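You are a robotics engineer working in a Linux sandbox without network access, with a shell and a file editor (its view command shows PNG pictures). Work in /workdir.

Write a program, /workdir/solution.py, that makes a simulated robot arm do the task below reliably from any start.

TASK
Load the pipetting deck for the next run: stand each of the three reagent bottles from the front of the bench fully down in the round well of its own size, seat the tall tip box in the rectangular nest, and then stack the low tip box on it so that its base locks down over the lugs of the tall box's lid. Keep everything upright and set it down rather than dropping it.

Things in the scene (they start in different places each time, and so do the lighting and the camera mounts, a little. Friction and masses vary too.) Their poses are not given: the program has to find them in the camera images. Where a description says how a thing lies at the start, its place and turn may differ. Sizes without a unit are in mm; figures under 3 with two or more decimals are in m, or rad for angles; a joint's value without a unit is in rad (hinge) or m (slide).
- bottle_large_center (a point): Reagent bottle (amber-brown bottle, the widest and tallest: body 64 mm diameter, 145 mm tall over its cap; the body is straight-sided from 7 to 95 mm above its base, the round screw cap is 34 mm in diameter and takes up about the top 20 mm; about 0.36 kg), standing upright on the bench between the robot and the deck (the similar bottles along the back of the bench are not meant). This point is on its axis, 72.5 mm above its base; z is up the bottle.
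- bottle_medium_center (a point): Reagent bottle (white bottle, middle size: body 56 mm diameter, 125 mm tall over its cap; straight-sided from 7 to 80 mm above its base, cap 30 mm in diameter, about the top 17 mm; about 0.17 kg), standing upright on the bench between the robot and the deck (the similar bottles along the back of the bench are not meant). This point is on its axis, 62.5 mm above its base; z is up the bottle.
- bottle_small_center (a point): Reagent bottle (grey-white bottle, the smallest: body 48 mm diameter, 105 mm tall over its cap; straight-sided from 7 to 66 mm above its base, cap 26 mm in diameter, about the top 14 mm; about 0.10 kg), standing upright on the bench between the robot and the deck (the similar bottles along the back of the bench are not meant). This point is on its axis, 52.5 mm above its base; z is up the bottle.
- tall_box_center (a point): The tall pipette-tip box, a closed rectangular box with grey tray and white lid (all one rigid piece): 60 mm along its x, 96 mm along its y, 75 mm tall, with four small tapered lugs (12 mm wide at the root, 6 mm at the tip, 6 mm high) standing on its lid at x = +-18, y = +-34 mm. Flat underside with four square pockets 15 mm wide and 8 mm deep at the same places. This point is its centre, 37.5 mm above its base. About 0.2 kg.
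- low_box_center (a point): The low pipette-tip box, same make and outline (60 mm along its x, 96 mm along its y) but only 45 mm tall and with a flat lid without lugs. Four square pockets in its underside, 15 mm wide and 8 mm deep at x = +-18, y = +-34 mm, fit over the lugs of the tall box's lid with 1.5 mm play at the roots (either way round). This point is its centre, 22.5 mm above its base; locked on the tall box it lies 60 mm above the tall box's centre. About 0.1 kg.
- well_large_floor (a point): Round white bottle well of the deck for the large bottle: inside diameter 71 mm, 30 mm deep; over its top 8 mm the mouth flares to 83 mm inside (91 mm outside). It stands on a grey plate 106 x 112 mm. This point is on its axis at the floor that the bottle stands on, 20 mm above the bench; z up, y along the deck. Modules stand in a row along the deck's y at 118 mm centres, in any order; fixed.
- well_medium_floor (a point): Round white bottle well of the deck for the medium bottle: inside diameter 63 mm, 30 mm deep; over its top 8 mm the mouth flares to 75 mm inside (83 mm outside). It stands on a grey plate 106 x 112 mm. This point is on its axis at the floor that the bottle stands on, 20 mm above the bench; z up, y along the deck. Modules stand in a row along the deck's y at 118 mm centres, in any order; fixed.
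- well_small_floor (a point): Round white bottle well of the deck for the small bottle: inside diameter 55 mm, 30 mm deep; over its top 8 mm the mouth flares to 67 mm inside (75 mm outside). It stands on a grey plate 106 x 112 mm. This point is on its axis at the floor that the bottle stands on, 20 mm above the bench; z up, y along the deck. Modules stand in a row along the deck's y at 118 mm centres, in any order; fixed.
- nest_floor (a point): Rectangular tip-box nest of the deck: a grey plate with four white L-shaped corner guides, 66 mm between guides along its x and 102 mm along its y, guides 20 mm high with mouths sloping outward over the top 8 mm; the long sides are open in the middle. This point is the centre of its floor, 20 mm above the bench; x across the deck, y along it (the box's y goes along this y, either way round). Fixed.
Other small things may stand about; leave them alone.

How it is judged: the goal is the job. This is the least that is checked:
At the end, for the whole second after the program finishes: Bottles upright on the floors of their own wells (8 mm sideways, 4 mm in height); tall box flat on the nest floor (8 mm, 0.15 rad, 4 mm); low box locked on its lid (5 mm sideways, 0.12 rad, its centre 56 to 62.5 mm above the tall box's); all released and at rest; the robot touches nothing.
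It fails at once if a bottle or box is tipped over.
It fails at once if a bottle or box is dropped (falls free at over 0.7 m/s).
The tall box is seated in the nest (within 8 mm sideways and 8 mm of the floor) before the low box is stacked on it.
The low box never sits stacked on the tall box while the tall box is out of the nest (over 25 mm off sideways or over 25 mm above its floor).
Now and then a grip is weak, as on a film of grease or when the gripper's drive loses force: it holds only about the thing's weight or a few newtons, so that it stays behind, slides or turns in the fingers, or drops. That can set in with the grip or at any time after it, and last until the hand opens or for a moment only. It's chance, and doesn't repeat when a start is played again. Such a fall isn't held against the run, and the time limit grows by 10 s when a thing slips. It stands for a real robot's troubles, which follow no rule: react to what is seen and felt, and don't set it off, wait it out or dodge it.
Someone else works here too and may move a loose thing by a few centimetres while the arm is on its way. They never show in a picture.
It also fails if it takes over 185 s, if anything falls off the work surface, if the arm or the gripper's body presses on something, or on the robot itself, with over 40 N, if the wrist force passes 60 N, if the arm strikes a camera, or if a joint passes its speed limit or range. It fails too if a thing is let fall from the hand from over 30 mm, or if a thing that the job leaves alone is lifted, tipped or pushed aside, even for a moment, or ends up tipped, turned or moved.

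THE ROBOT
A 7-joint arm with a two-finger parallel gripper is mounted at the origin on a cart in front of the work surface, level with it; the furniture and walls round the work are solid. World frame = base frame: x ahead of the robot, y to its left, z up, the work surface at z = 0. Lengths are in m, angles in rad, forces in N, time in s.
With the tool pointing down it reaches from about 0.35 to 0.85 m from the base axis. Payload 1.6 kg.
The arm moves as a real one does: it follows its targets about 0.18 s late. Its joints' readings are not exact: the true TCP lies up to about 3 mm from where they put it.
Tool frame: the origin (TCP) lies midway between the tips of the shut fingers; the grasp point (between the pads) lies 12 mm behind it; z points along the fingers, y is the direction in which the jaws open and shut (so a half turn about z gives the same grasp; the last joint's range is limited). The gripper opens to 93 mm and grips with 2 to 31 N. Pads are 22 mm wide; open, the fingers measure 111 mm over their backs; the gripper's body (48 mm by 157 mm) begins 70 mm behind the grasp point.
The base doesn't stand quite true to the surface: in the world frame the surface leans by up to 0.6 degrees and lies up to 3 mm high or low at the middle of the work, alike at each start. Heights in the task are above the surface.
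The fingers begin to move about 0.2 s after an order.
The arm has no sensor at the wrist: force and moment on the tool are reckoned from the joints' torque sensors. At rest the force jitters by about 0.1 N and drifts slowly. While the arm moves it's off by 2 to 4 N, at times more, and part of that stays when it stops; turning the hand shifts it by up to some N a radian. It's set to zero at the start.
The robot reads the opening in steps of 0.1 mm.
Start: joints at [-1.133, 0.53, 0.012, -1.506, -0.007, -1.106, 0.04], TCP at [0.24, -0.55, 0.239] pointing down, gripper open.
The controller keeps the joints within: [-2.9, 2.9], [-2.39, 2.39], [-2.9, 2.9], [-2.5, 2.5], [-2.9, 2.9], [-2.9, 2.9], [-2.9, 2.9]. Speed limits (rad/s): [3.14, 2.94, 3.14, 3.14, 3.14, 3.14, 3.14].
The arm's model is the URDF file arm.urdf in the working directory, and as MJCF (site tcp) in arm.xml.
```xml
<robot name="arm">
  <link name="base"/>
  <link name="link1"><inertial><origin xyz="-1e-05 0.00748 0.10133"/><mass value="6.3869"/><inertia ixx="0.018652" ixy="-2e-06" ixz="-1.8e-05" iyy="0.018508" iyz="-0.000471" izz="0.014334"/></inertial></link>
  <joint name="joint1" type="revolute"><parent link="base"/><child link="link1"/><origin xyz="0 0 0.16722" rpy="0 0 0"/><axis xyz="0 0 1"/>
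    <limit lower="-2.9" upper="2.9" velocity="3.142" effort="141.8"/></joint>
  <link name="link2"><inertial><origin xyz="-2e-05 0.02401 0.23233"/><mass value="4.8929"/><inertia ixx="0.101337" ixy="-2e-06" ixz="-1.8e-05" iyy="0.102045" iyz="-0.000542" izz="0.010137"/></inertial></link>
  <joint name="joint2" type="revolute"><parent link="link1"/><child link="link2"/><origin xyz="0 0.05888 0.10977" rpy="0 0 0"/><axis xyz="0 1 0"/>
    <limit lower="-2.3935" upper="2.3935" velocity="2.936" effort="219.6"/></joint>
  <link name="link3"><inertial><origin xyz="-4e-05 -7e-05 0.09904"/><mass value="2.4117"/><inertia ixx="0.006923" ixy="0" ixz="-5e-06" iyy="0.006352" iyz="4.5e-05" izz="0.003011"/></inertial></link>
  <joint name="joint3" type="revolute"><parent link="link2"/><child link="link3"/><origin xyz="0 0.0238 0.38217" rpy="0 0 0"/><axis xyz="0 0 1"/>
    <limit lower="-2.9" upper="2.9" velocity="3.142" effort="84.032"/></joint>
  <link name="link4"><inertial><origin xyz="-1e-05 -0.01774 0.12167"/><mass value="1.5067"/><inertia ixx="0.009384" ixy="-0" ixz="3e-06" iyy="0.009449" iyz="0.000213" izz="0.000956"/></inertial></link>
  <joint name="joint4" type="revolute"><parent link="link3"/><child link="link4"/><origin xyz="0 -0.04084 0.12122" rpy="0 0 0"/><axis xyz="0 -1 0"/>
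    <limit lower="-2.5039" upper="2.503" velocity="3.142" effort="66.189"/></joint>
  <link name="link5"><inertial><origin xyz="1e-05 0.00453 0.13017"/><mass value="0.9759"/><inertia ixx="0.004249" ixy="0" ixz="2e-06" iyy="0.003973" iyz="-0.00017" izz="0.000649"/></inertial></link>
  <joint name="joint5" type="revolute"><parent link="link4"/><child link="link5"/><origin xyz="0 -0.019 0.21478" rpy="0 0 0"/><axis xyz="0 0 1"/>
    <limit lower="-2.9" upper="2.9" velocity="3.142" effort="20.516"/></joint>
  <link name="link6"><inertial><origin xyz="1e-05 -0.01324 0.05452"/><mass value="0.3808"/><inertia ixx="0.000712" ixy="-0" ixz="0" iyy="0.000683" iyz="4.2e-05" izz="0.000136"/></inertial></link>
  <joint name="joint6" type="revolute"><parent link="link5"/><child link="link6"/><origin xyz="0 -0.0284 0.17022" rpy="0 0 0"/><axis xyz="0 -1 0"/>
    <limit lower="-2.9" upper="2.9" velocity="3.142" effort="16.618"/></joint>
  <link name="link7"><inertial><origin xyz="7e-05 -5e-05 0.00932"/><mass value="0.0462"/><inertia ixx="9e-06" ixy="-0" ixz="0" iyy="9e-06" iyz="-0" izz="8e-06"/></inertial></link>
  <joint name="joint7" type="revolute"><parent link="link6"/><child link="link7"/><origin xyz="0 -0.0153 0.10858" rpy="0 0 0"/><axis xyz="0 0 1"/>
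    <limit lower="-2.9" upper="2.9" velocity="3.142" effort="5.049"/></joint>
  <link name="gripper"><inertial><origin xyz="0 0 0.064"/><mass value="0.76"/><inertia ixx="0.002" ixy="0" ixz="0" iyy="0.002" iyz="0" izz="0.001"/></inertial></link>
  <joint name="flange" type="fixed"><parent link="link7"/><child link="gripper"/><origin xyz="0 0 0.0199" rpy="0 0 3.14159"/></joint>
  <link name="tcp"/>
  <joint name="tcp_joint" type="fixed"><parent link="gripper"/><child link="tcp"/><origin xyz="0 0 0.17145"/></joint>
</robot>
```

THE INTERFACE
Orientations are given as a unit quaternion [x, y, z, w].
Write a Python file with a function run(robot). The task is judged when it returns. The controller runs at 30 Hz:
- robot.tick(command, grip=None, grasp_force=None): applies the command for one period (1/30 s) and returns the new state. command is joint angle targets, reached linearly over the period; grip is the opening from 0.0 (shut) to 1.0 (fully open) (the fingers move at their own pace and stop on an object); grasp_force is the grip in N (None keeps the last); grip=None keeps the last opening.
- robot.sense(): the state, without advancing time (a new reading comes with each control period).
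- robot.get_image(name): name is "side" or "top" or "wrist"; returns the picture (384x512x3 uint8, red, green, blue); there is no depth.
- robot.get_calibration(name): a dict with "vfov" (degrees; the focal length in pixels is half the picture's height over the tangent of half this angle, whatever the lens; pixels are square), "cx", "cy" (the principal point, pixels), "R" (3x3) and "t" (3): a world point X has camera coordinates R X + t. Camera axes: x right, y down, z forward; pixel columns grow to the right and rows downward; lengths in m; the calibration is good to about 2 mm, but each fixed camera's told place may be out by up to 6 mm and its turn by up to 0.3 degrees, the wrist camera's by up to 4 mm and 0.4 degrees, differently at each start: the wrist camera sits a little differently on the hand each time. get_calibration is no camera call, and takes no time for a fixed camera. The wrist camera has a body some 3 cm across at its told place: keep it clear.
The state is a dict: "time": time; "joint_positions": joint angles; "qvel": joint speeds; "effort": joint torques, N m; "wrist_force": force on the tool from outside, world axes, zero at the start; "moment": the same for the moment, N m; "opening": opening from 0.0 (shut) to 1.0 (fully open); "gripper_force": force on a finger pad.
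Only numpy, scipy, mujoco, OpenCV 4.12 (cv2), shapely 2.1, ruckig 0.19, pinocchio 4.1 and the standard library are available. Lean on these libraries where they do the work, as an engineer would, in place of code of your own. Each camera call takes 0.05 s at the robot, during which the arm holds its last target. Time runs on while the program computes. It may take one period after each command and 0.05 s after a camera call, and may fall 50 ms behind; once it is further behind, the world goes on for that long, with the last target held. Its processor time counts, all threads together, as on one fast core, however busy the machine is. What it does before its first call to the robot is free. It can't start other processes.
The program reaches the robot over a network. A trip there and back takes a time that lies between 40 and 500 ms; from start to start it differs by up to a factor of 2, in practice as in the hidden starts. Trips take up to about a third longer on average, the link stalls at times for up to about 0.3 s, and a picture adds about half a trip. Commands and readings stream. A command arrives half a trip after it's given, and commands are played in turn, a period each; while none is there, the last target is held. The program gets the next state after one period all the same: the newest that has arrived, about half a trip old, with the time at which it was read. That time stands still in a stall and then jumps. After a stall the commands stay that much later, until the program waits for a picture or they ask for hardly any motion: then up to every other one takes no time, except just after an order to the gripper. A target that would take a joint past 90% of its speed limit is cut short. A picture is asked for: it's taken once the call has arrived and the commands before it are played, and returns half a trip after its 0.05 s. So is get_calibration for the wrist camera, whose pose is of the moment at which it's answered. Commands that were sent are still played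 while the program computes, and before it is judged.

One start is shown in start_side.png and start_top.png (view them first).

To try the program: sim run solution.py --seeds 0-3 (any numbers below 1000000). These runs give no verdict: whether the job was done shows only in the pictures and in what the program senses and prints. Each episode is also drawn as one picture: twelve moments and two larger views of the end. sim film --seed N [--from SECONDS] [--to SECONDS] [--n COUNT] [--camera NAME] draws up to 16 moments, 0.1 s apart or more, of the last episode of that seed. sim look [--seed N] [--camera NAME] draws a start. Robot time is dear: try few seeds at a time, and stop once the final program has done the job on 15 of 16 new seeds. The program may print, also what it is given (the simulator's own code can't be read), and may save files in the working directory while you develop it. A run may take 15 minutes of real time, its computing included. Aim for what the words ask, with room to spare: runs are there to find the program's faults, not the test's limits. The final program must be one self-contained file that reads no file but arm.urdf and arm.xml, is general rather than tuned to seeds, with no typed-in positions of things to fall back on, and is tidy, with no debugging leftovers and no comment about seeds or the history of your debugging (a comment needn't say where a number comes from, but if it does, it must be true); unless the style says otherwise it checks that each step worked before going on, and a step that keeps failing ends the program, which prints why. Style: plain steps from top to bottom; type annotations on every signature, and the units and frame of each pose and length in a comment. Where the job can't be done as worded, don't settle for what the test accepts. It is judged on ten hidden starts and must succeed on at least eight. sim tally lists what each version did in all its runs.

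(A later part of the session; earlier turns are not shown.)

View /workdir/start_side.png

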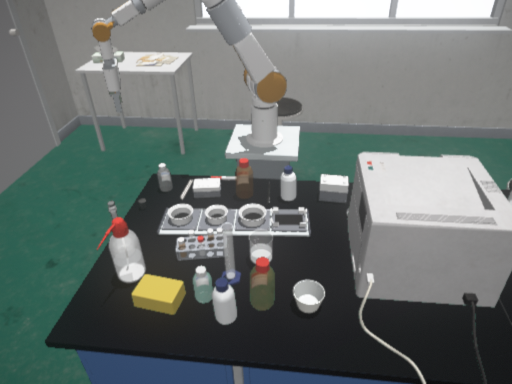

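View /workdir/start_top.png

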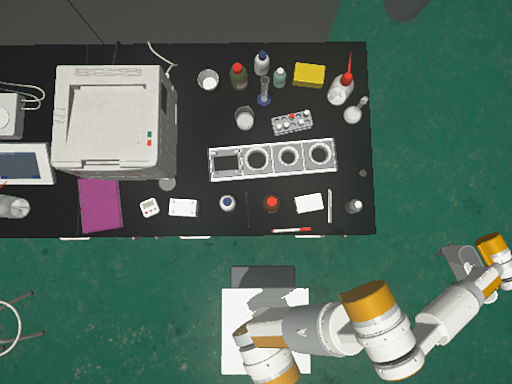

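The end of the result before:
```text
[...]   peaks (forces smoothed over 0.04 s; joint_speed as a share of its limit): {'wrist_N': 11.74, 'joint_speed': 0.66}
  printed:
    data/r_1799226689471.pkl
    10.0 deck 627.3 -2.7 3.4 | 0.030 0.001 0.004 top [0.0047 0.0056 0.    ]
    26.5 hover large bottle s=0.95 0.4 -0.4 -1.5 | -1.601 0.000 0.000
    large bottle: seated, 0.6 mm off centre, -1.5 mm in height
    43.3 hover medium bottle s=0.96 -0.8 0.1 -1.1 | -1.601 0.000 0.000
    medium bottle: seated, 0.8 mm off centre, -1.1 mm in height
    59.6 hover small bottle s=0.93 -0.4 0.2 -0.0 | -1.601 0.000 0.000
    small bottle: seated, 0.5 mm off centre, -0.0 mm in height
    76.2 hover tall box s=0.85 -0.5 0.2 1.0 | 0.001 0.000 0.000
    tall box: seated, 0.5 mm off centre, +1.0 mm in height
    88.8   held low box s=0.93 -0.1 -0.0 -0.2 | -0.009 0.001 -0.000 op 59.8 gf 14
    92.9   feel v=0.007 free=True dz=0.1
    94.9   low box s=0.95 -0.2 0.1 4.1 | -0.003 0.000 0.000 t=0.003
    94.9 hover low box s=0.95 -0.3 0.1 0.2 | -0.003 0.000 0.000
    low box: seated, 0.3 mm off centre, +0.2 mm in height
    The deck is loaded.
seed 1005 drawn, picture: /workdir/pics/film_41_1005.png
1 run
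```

```bash
cd /workdir && md5sum solution.py && python -m pyflakes solution.py 2>/dev/null; sim run solution.py --seeds 2000-2007 2>&1
```

```text
f0d23d781217962e827ea7aadf5dbec3  solution.py
seed 2000: ran (101.17 s, 4.79 s of it while the program computed)
  peaks (forces smoothed over 0.04 s; joint_speed as a share of its limit): {'wrist_N': 12.56, 'joint_speed': 0.74}; upsets: ['bottle_large was moved 18 mm at 11.5 s']
  printed:
    large bottle: seated, 0.1 mm off centre, -1.7 mm in height
    medium bottle: seated, 0.4 mm off centre, -0.5 mm in height
    small bottle: seated, 1.0 mm off centre, -0.8 mm in height
    tall box: seated, 0.3 mm off centre, -0.2 mm in height
    low box: seated, 0.0 mm off centre, -0.6 mm in height
    The deck is loaded.
seed 2001: ran (109.37 s, 4.98 s of it while the program computed)
  peaks (forces smoothed over 0.04 s; joint_speed as a share of its limit): {'wrist_N': 16.55, 'joint_speed': 0.54}
  printed:
    large bottle: seated, 0.2 mm off centre, -1.6 mm in height
    medium bottle: seated, 0.2 mm off centre, -0.9 mm in height
    small bottle: seated, 0.2 mm off centre, +0.1 mm in height
    tall box: the grip is weak
    tall box: seated, 0.9 mm off centre, +0.8 mm in height
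    low box: seated, 0.3 mm off centre, -0.4 mm in height
    The deck is loaded.
seed 2002: ran (98.32 s, 4.38 s of it while the program computed)
  peaks (forces smoothed over 0.04 s; joint_speed as a share of its limit): {'wrist_N': 12.01, 'joint_speed': 0.7}
  printed:
    large bottle: seated, 0.9 mm off centre, -0.7 mm in height
    medium bottle: seated, 0.3 mm off centre, -1.5 mm in height
    small bottle: seated, 1.0 mm off centre, -3.2 mm in height
    tall box: seated, 0.5 mm off centre, -0.2 mm in height
    low box: seated, 0.2 mm off centre, -0.6 mm in height
    The deck is loaded.
seed 2003: ran (101.16 s, 4.36 s of it while the program computed)
  peaks (forces smoothed over 0.04 s; joint_speed as a share of its limit): {'wrist_N': 15.42, 'joint_speed': 0.66}
  printed:
    large bottle: seated, 0.6 mm off centre, -0.4 mm in height
    medium bottle: seated, 0.4 mm off centre, -0.5 mm in height
    small bottle: seated, 0.6 mm off centre, -0.9 mm in height
    tall box: seated, 0.7 mm off centre, +0.4 mm in height
    low box: seated, 0.3 mm off centre, +0.5 mm in height
    The deck is loaded.
seed 2004: ran (101.18 s, 4.62 s of it while the program computed)
  peaks (forces smoothed over 0.04 s; joint_speed as a share of its limit): {'wrist_N': 14.95, 'joint_speed': 0.64}; upsets: ['bottle_large was moved 35 mm at 2.4 s']
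  printed:
    large bottle: seated, 0.2 mm off centre, -2.0 mm in height
    medium bottle: seated, 0.9 mm off centre, -2.0 mm in height
    small bottle: seated, 0.9 mm off centre, +0.1 mm in height
    tall box: seated, 0.6 mm off centre, +0.6 mm in height
    low box: seated, 0.3 mm off centre, +0.3 mm in height
    The deck is loaded.
seed 2005: ran (105.11 s, 4.52 s of it while the program computed)
  peaks (forces smoothed over 0.04 s; joint_speed as a share of its limit): {'wrist_N': 13.53, 'joint_speed': 0.62}; upsets: ['bottle_large was moved 27 mm at 11.8 s']
  printed:
    large bottle: seated, 0.5 mm off centre, -2.0 mm in height
    medium bottle: the fingers did not close firmly on it
    medium bottle: seated, 0.8 mm off centre, -1.2 mm in height
    small bottle: seated, 0.4 mm off centre, +0.4 mm in height
    tall box: seated, 0.7 mm off centre, +0.2 mm in height
    low box: seated, 0.8 mm off centre, +0.6 mm in height
    The deck is loaded.
seed 2006: ran (107.62 s, 4.69 s of it while the program computed)
  peaks (forces smoothed over 0.04 s; joint_speed as a share of its limit): {'wrist_N': 12.71, 'joint_speed': 0.48}; upsets: ['bottle_large was moved 24 mm at 11.3 s']
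  printed:
    large bottle: seated, 0.5 mm off centre, -1.5 mm in height
    medium bottle: seated, 0.5 mm off centre, +0.1 mm in height
    small bottle: the fingers did not close firmly on it
    small bottle: seated, 0.3 mm off centre, -0.5 mm in height
    tall box: seated, 0.1 mm off centre, -0.0 mm in height
    low box: the fingers did not close firmly on it
    low box: seated, 0.1 mm off centre, -0.1 mm in height
    The deck is loaded.
seed 2007: ran (108.18 s, 4.65 s of it while the program computed)
  peaks (forces smoothed over 0.04 s; joint_speed as a share of its limit): {'wrist_N': 10.57, 'joint_speed': 0.56}; upsets: ['bottle_large was moved 34 mm at 6.0 s']
  printed:
    large bottle: seated, 0.3 mm off centre, -2.2 mm in height
    medium bottle: seated, 0.7 mm off centre, -1.2 mm in height
    small bottle: the fingers did not close firmly on it
    small bottle: the fingers did not close firmly on it
    small bottle: seated, 1.2 mm off centre, -1.1 mm in height
    tall box: seated, 0.1 mm off centre, +0.6 mm in height
    low box: seated, 0.0 mm off centre, +0.6 mm in height
    The deck is loaded.
seed 2000 drawn, picture: /workdir/pics/film_49_2000.png
seed 2001 drawn, picture: /workdir/pics/film_49_2001.png
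seed 2002 drawn, picture: /workdir/pics/film_49_2002.png
seed 2003 drawn, picture: /workdir/pics/film_49_2003.png
seed 2004 drawn, picture: /workdir/pics/film_49_2004.png
seed 2005 drawn, picture: /workdir/pics/film_49_2005.png
seed 2006 drawn, picture: /workdir/pics/film_49_2006.png
seed 2007 drawn, picture: /workdir/pics/film_49_2007.png
8 run
```

```bash
cd /workdir && sim run solution.py --seeds 2008-2015 2>&1
```

```text
seed 2008: ran (94.69 s, 4.33 s of it while the program computed)
  peaks (forces smoothed over 0.04 s; joint_speed as a share of its limit): {'wrist_N': 10.66, 'joint_speed': 0.67}
  printed:
    large bottle: seated, 0.6 mm off centre, -1.8 mm in height
    medium bottle: seated, 0.6 mm off centre, -0.5 mm in height
    small bottle: seated, 0.6 mm off centre, -0.9 mm in height
    tall box: seated, 0.3 mm off centre, -0.3 mm in height
    low box: seated, 0.2 mm off centre, -0.4 mm in height
    The deck is loaded.
seed 2009: ran (96.96 s, 4.14 s of it while the program computed)
  peaks (forces smoothed over 0.04 s; joint_speed as a share of its limit): {'wrist_N': 13.59, 'joint_speed': 0.48}; upsets: ['bottle_large was moved 31 mm at 11.7 s']
  printed:
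    large bottle: seated, 0.9 mm off centre, -0.8 mm in height
    medium bottle: seated, 0.9 mm off centre, -1.0 mm in height
    small bottle: seated, 0.7 mm off centre, -0.4 mm in height
    tall box: seated, 0.5 mm off centre, -0.7 mm in height
    low box: seated, 0.1 mm off centre, -0.2 mm in height
    The deck is loaded.
seed 2010: ran (109.21 s, 5.0 s of it while the program computed)
  peaks (forces smoothed over 0.04 s; joint_speed as a share of its limit): {'wrist_N': 15.18, 'joint_speed': 0.51}
  printed:
    large bottle: seated, 0.9 mm off centre, -0.9 mm in height
    medium bottle: seated, 0.3 mm off centre, +0.4 mm in height
    small bottle: the grip is weak
    small bottle: seated, 0.8 mm off centre, -0.9 mm in height
    tall box: seated, 0.6 mm off centre, -0.6 mm in height
    low box: seated, 0.5 mm off centre, -0.3 mm in height
    The deck is loaded.
seed 2011: ran (98.33 s, 4.22 s of it while the program computed)
  peaks (forces smoothed over 0.04 s; joint_speed as a share of its limit): {'wrist_N': 12.43, 'joint_speed': 0.48}; upsets: ['bottle_large was moved 30 mm at 11.2 s']
  printed:
    large bottle: seated, 0.8 mm off centre, -0.7 mm in height
    medium bottle: seated, 0.3 mm off centre, +0.3 mm in height
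    small bottle: seated, 0.5 mm off centre, -0.9 mm in height
    tall box: seated, 0.1 mm off centre, +0.2 mm in height
    low box: seated, 0.1 mm off centre, -0.4 mm in height
    The deck is loaded.
seed 2012: ran (100.11 s, 4.34 s of it while the program computed)
  peaks (forces smoothed over 0.04 s; joint_speed as a share of its limit): {'wrist_N': 14.11, 'joint_speed': 0.48}
  printed:
    large bottle: seated, 0.6 mm off centre, -1.8 mm in height
    medium bottle: seated, 0.8 mm off centre, -1.4 mm in height
    small bottle: seated, 0.8 mm off centre, -0.8 mm in height
    tall box: seated, 0.4 mm off centre, +0.1 mm in height
    low box: seated, 0.2 mm off centre, -0.6 mm in height
    The deck is loaded.
seed 2013: ran (115.54 s, 4.84 s of it while the program computed)
  peaks (forces smoothed over 0.04 s; joint_speed as a share of its limit): {'wrist_N': 14.91, 'joint_speed': 0.57}; upsets: ['bottle_large was moved 24 mm at 11.3 s']
  printed:
    large bottle: seated, 0.3 mm off centre, -2.4 mm in height
    medium bottle: the fingers did not close firmly on it
    medium bottle: seated, 0.7 mm off centre, -1.0 mm in height
    small bottle: the fingers did not close firmly on it
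    small bottle: seated, 0.6 mm off centre, +0.1 mm in height
    tall box: seated, 0.9 mm off centre, -0.1 mm in height
    low box: it is not between the fingers
    low box: seated, 0.7 mm off centre, +0.5 mm in height
    The deck is loaded.
seed 2014: ran (97.6 s, 4.21 s of it while the program computed)
  peaks (forces smoothed over 0.04 s; joint_speed as a share of its limit): {'wrist_N': 11.48, 'joint_speed': 0.58}; upsets: ['bottle_large was moved 28 mm at 3.0 s']
  printed:
    large bottle: seated, 0.6 mm off centre, -1.2 mm in height
    medium bottle: seated, 0.9 mm off centre, -0.7 mm in height
    small bottle: seated, 0.4 mm off centre, -0.3 mm in height
    tall box: seated, 0.4 mm off centre, -0.1 mm in height
    low box: seated, 0.3 mm off centre, -0.4 mm in height
    The deck is loaded.
seed 2015: ran (94.59 s, 4.28 s of it while the program computed)
  peaks (forces smoothed over 0.04 s; joint_speed as a share of its limit): {'wrist_N': 10.7, 'joint_speed': 0.52}; upsets: ['bottle_large was moved 31 mm at 10.9 s']
  printed:
    large bottle: seated, 1.1 mm off centre, -0.7 mm in height
    medium bottle: seated, 0.8 mm off centre, -0.8 mm in height
    small bottle: seated, 0.2 mm off centre, -1.0 mm in height
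    tall box: seated, 0.9 mm off centre, +0.1 mm in height
    low box: seated, 0.3 mm off centre, -0.3 mm in height
    The deck is loaded.
seed 2008 drawn, picture: /workdir/pics/film_57_2008.png
seed 2009 drawn, picture: /workdir/pics/film_57_2009.png
seed 2010 drawn, picture: /workdir/pics/film_57_2010.png
seed 2011 drawn, picture: /workdir/pics/film_57_2011.png
seed 2012 drawn, picture: /workdir/pics/film_57_2012.png
seed 2013 drawn, picture: /workdir/pics/film_57_2013.png
seed 2014 drawn, picture: /workdir/pics/film_57_2014.png
seed 2015 drawn, picture: /workdir/pics/film_57_2015.png
8 run
```

```bash
cd /workdir && sim tally | tail -5; sim film --seed 2013 --from 86 --to 112 --n 16 --camera wrist; python -c "
import cv2,numpy as np,glob
c=[cv2.imread(glob.glob(f'pics/film_*_{s}.png')[0])[675:] for s in range(2000,2016)]
for k in (0,1): cv2.imwrite(f'e{k+1}.png',np.vstack([np.hstack(c[8*k+i:8*k+i+2]) for i in range(0,8,2)]))
"; ls -t pics | head -1
```

View /workdir/e1.png

View /workdir/e2.png

```text
version 12, dev/rec.py: 4 runs, on seeds 141,210,296,304; peak wrist force 19 N, highest fall 0 mm, largest shift of a thing to be left alone 0 mm
version 13, solution.py: 8 runs, on seeds 1000-1007; peak wrist force 22 N, highest fall 2 mm, largest shift of a thing to be left alone 0 mm
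version 14, dev/rec.py: 1 runs, on seeds 1005; peak wrist force 13 N, highest fall 2 mm, largest shift of a thing to be left alone 0 mm
version 15, dev/rec.py: 1 runs, on seeds 1005; peak wrist force 12 N, highest fall 0 mm, largest shift of a thing to be left alone 0 mm
version 16, solution.py as it stands: 16 runs, on seeds 2000-2015; peak wrist force 17 N, highest fall 0 mm, largest shift of a thing to be left alone 0 mm
picture: /workdir/pics/part_2_2013.png
part_2_2013.png
```

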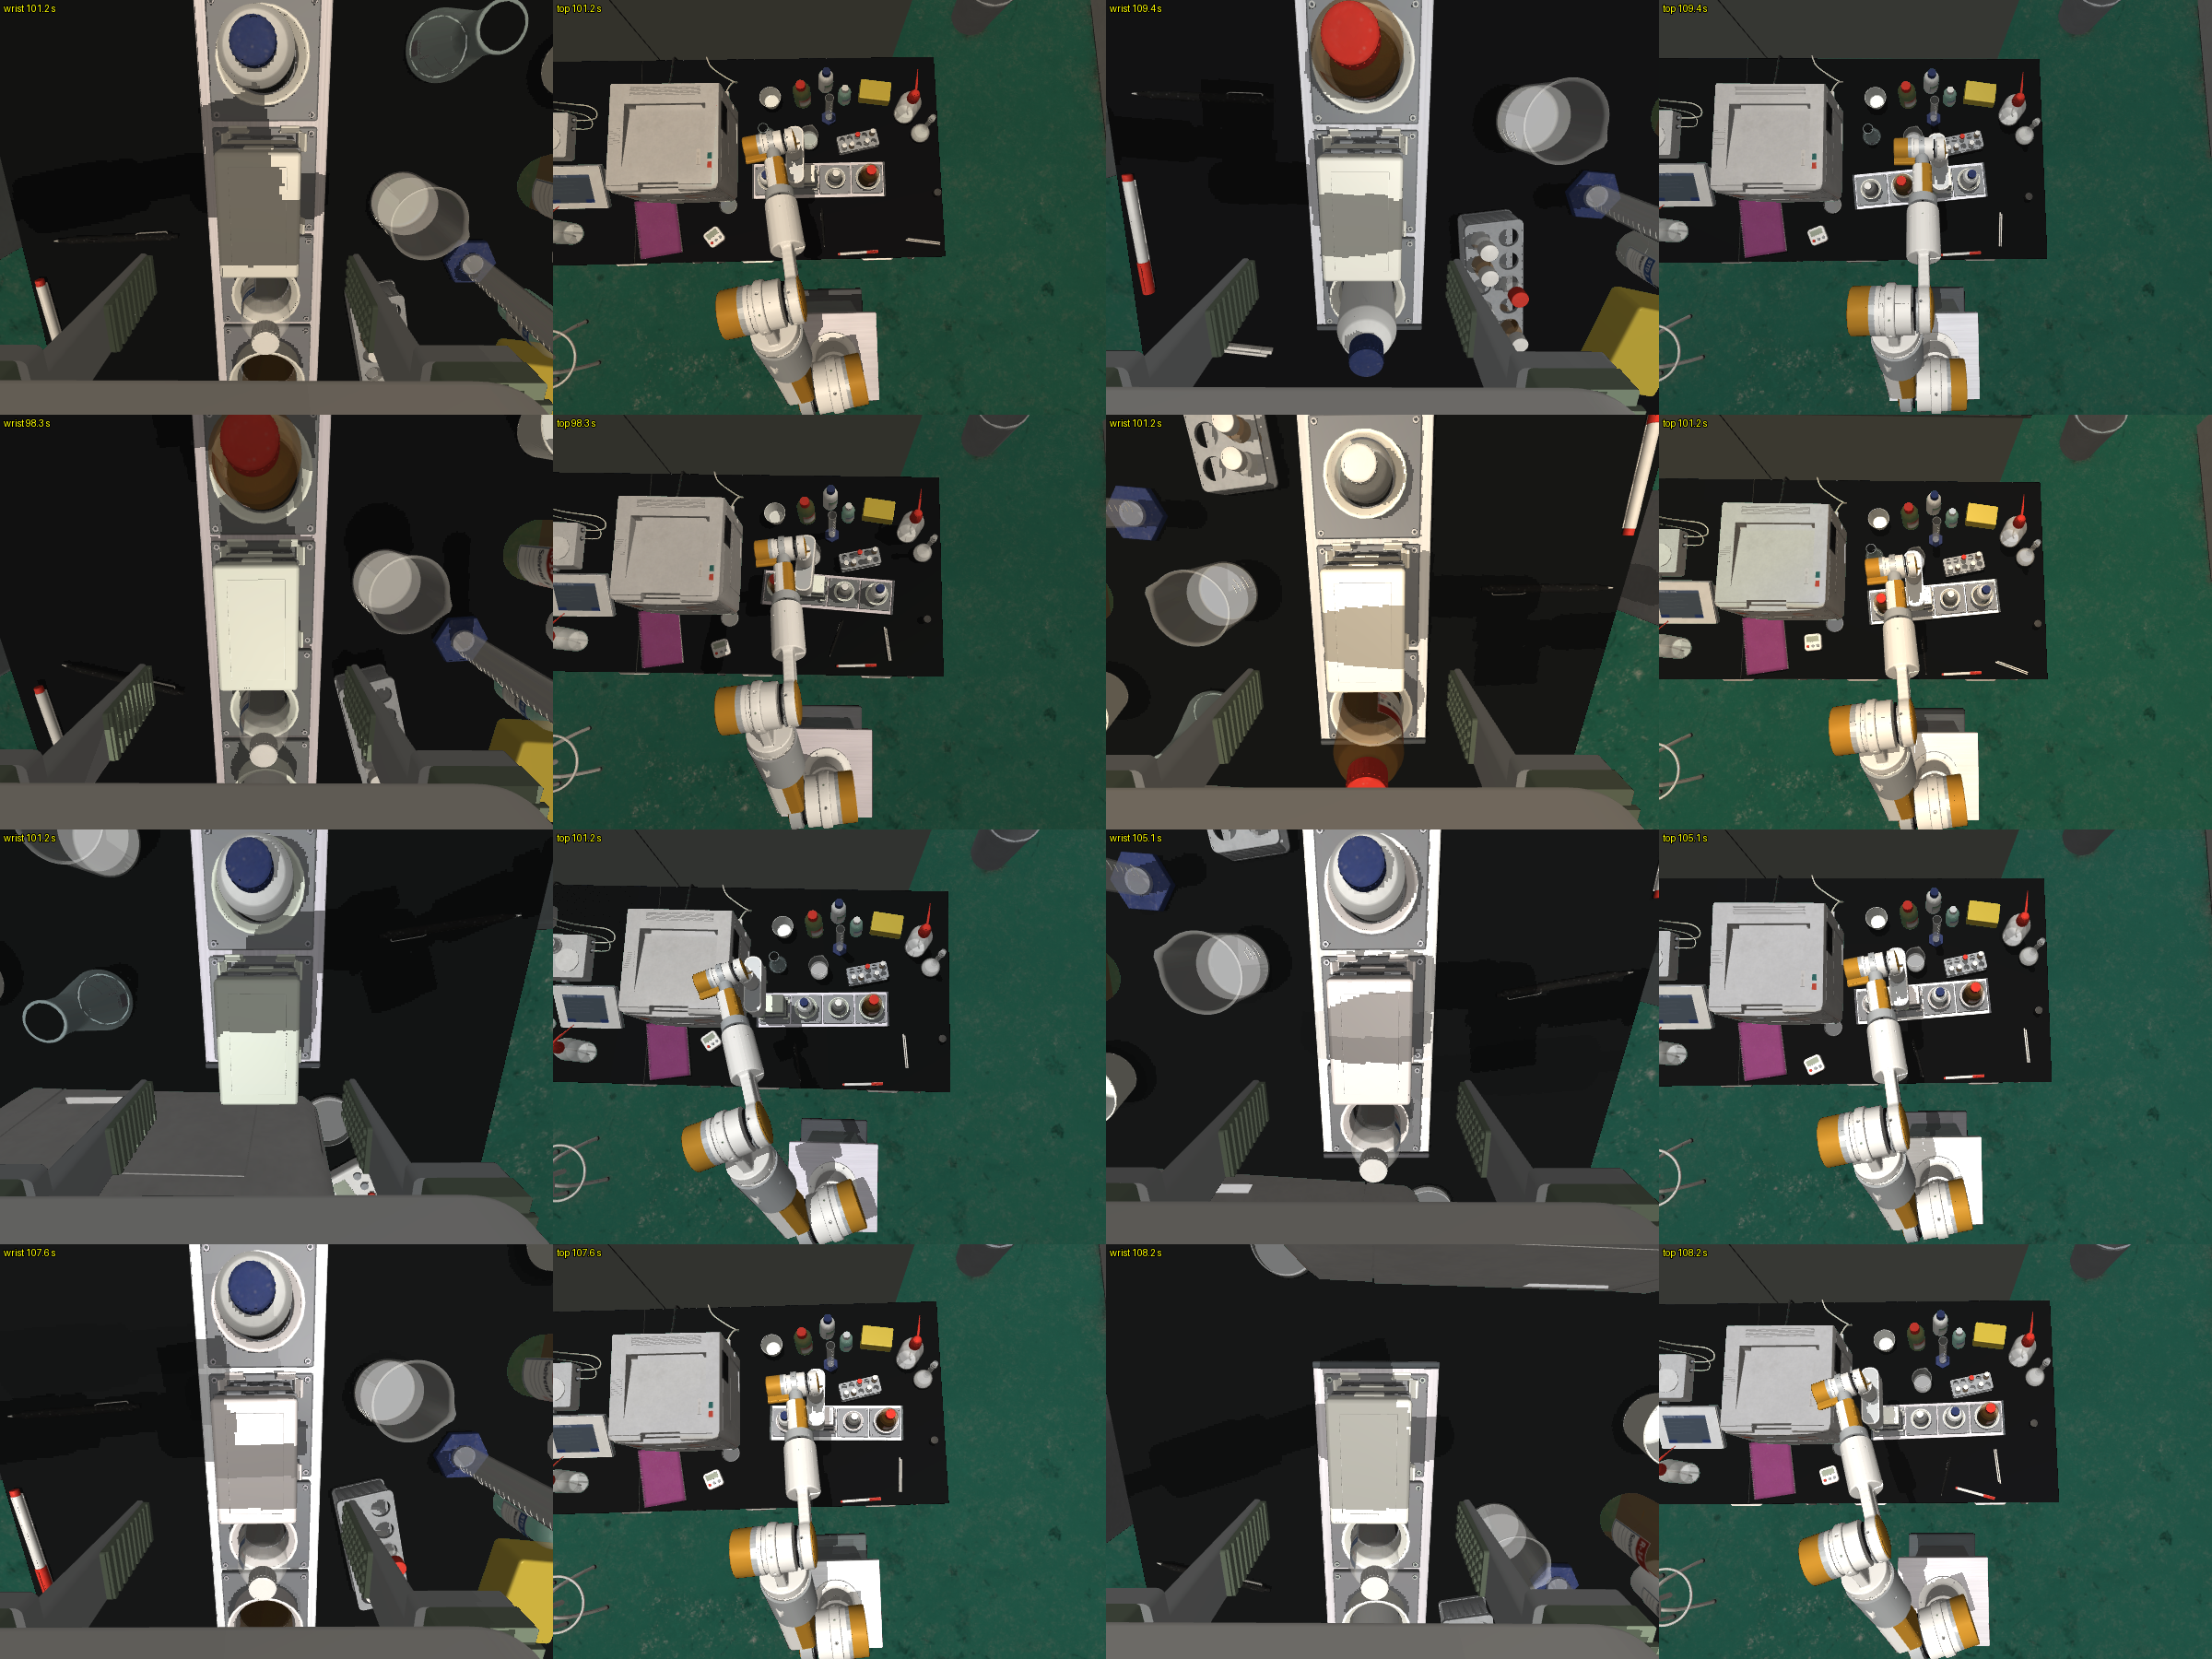

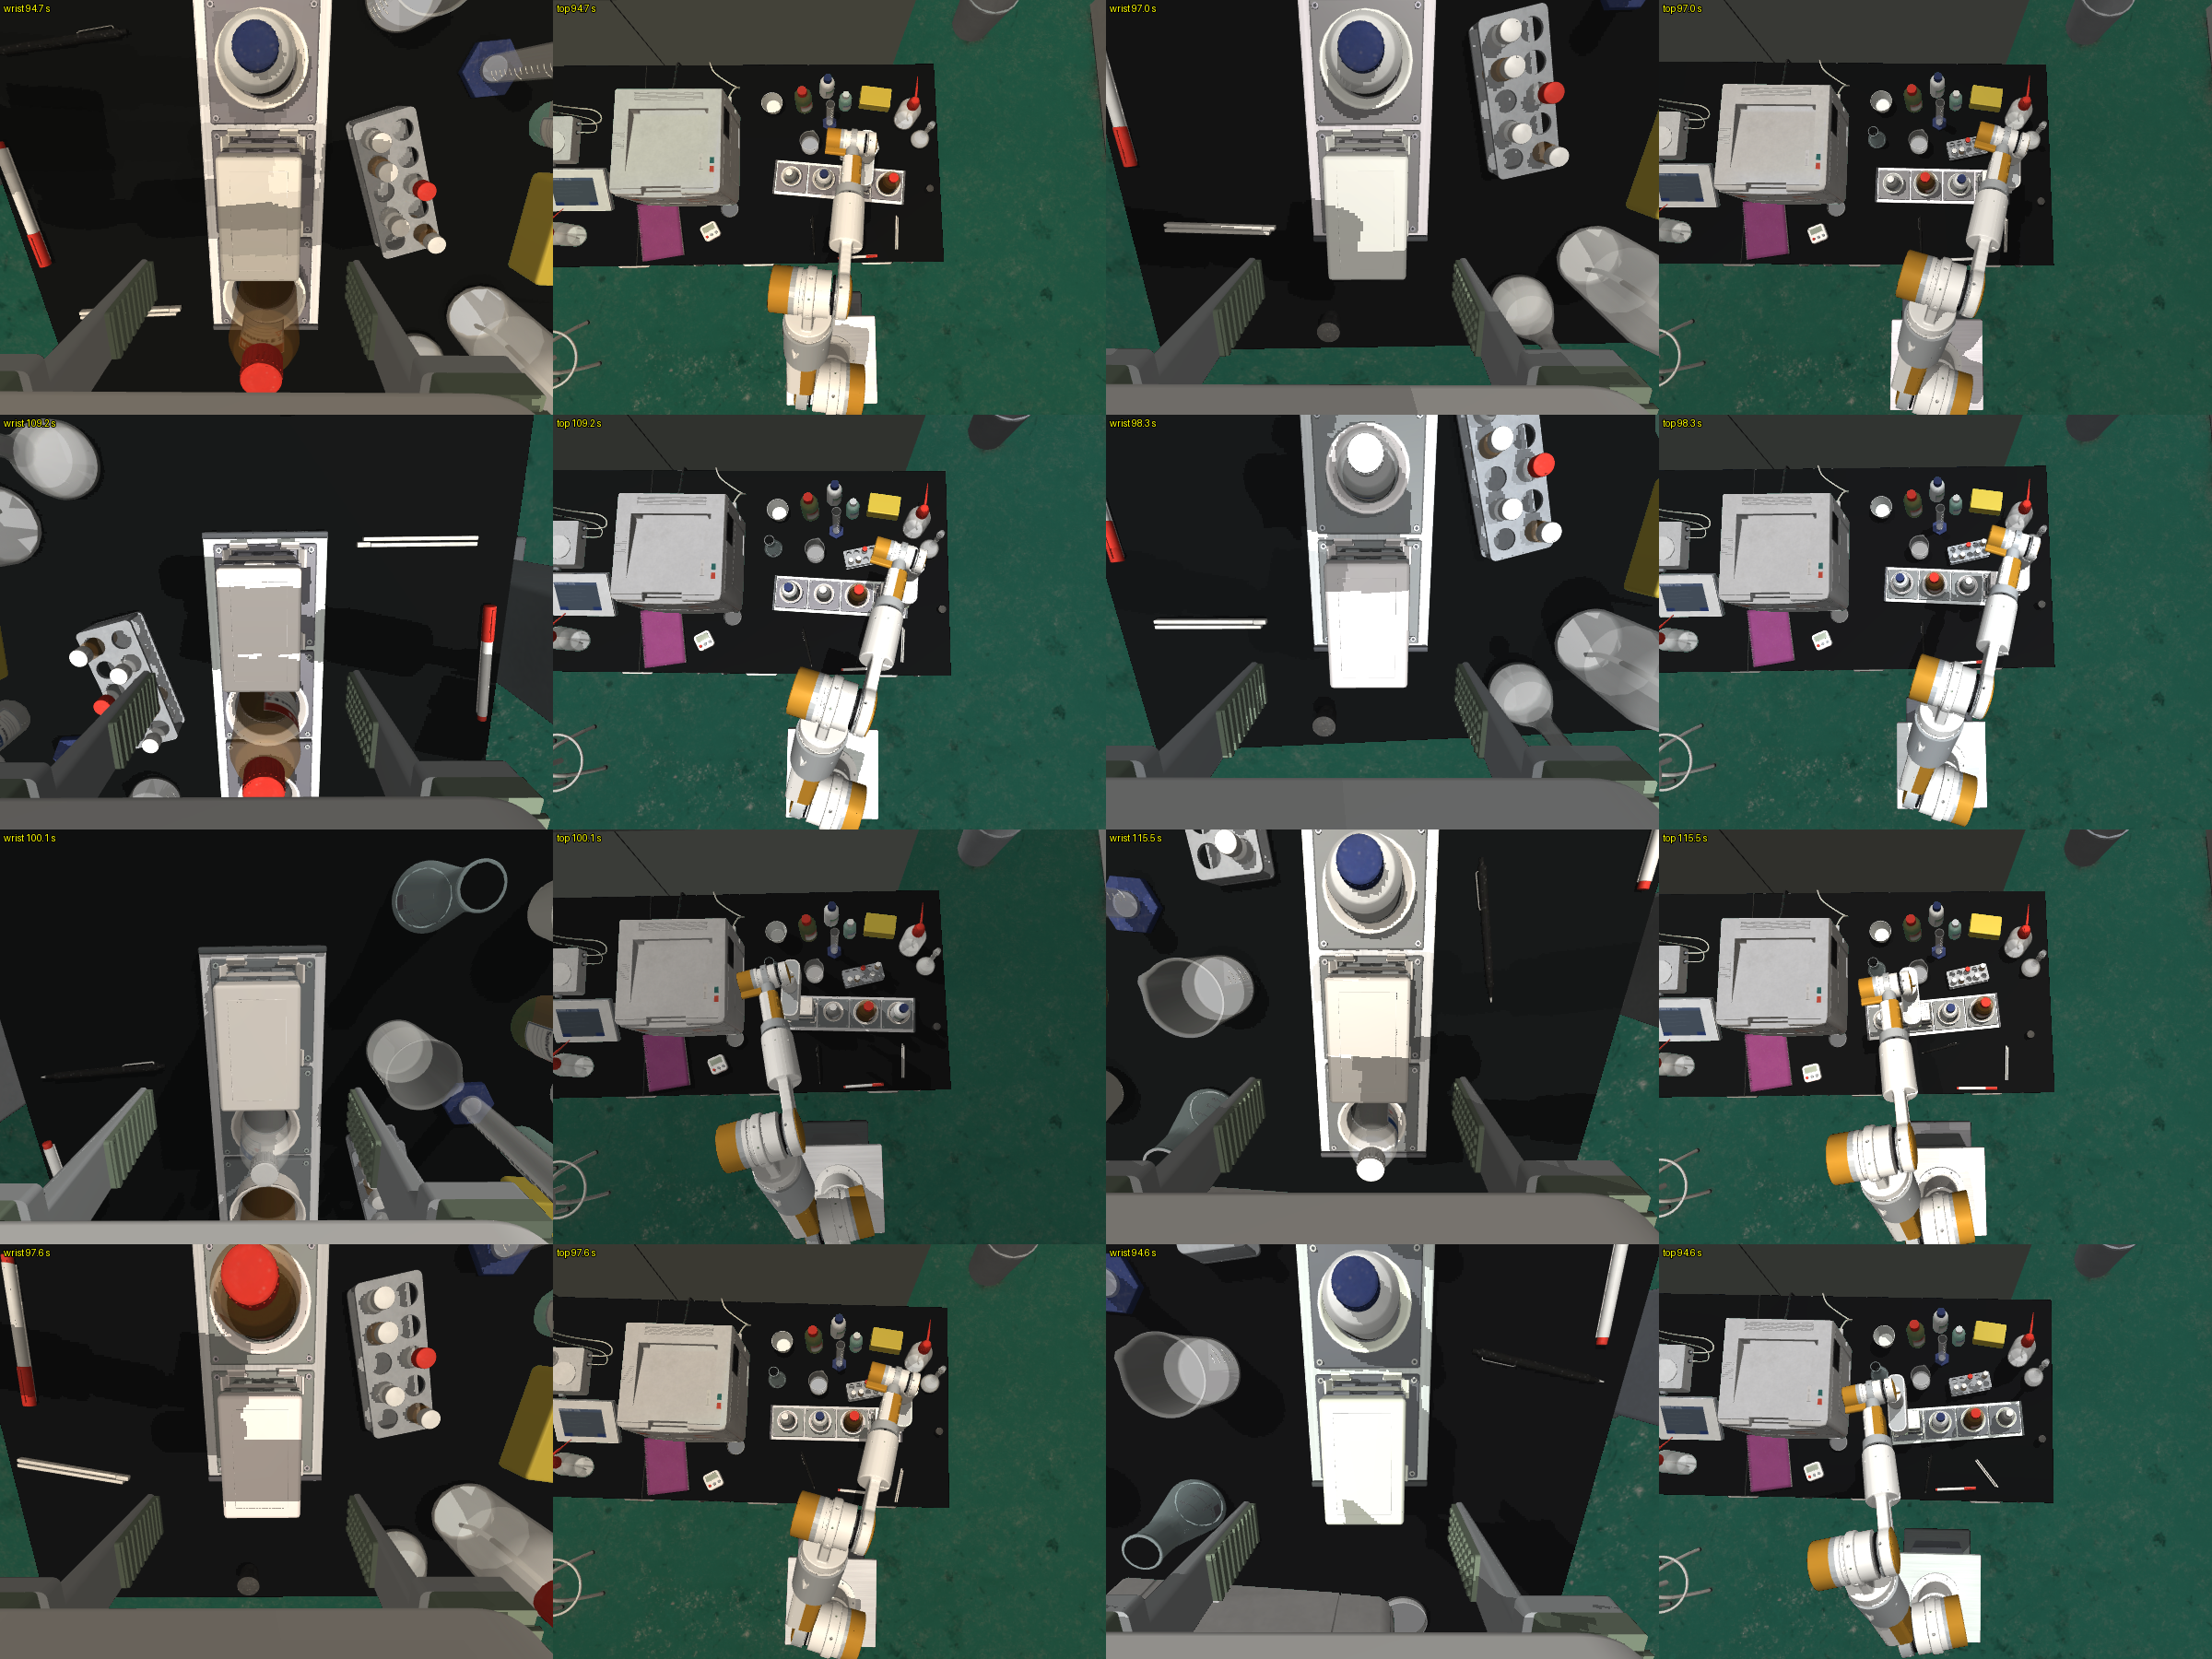

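View /workdir/pics/part_2_2013.png

```bash
cd /workdir && rm -f e1.png e2.png m.png c.txt; md5sum solution.py; grep -n -i "seed\|debug\|TODO\|open(" solution.py
```

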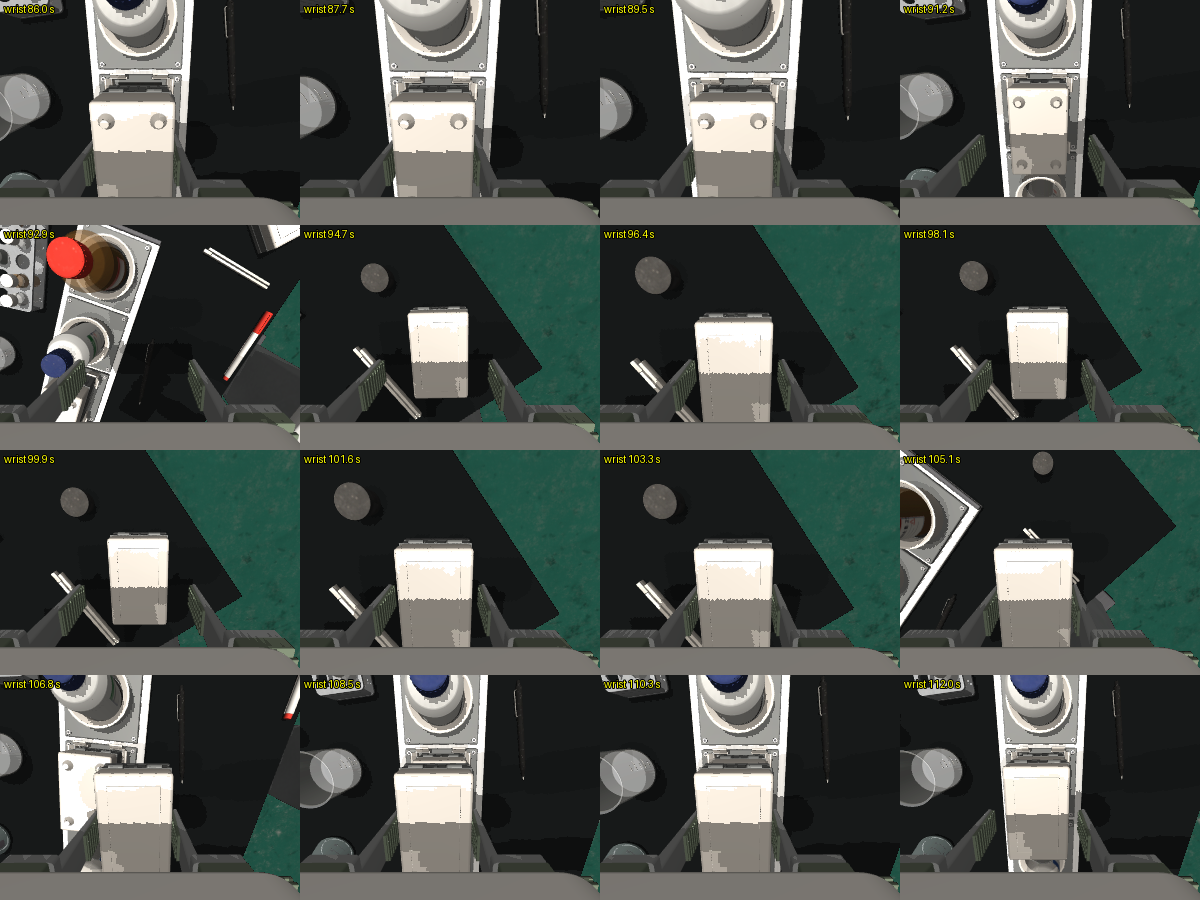

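```text
f0d23d781217962e827ea7aadf5dbec3  solution.py
561:    def open(self, gap: float) -> None:
893:    arm.open(thing.width + 2 * JAW_PLAY)
```

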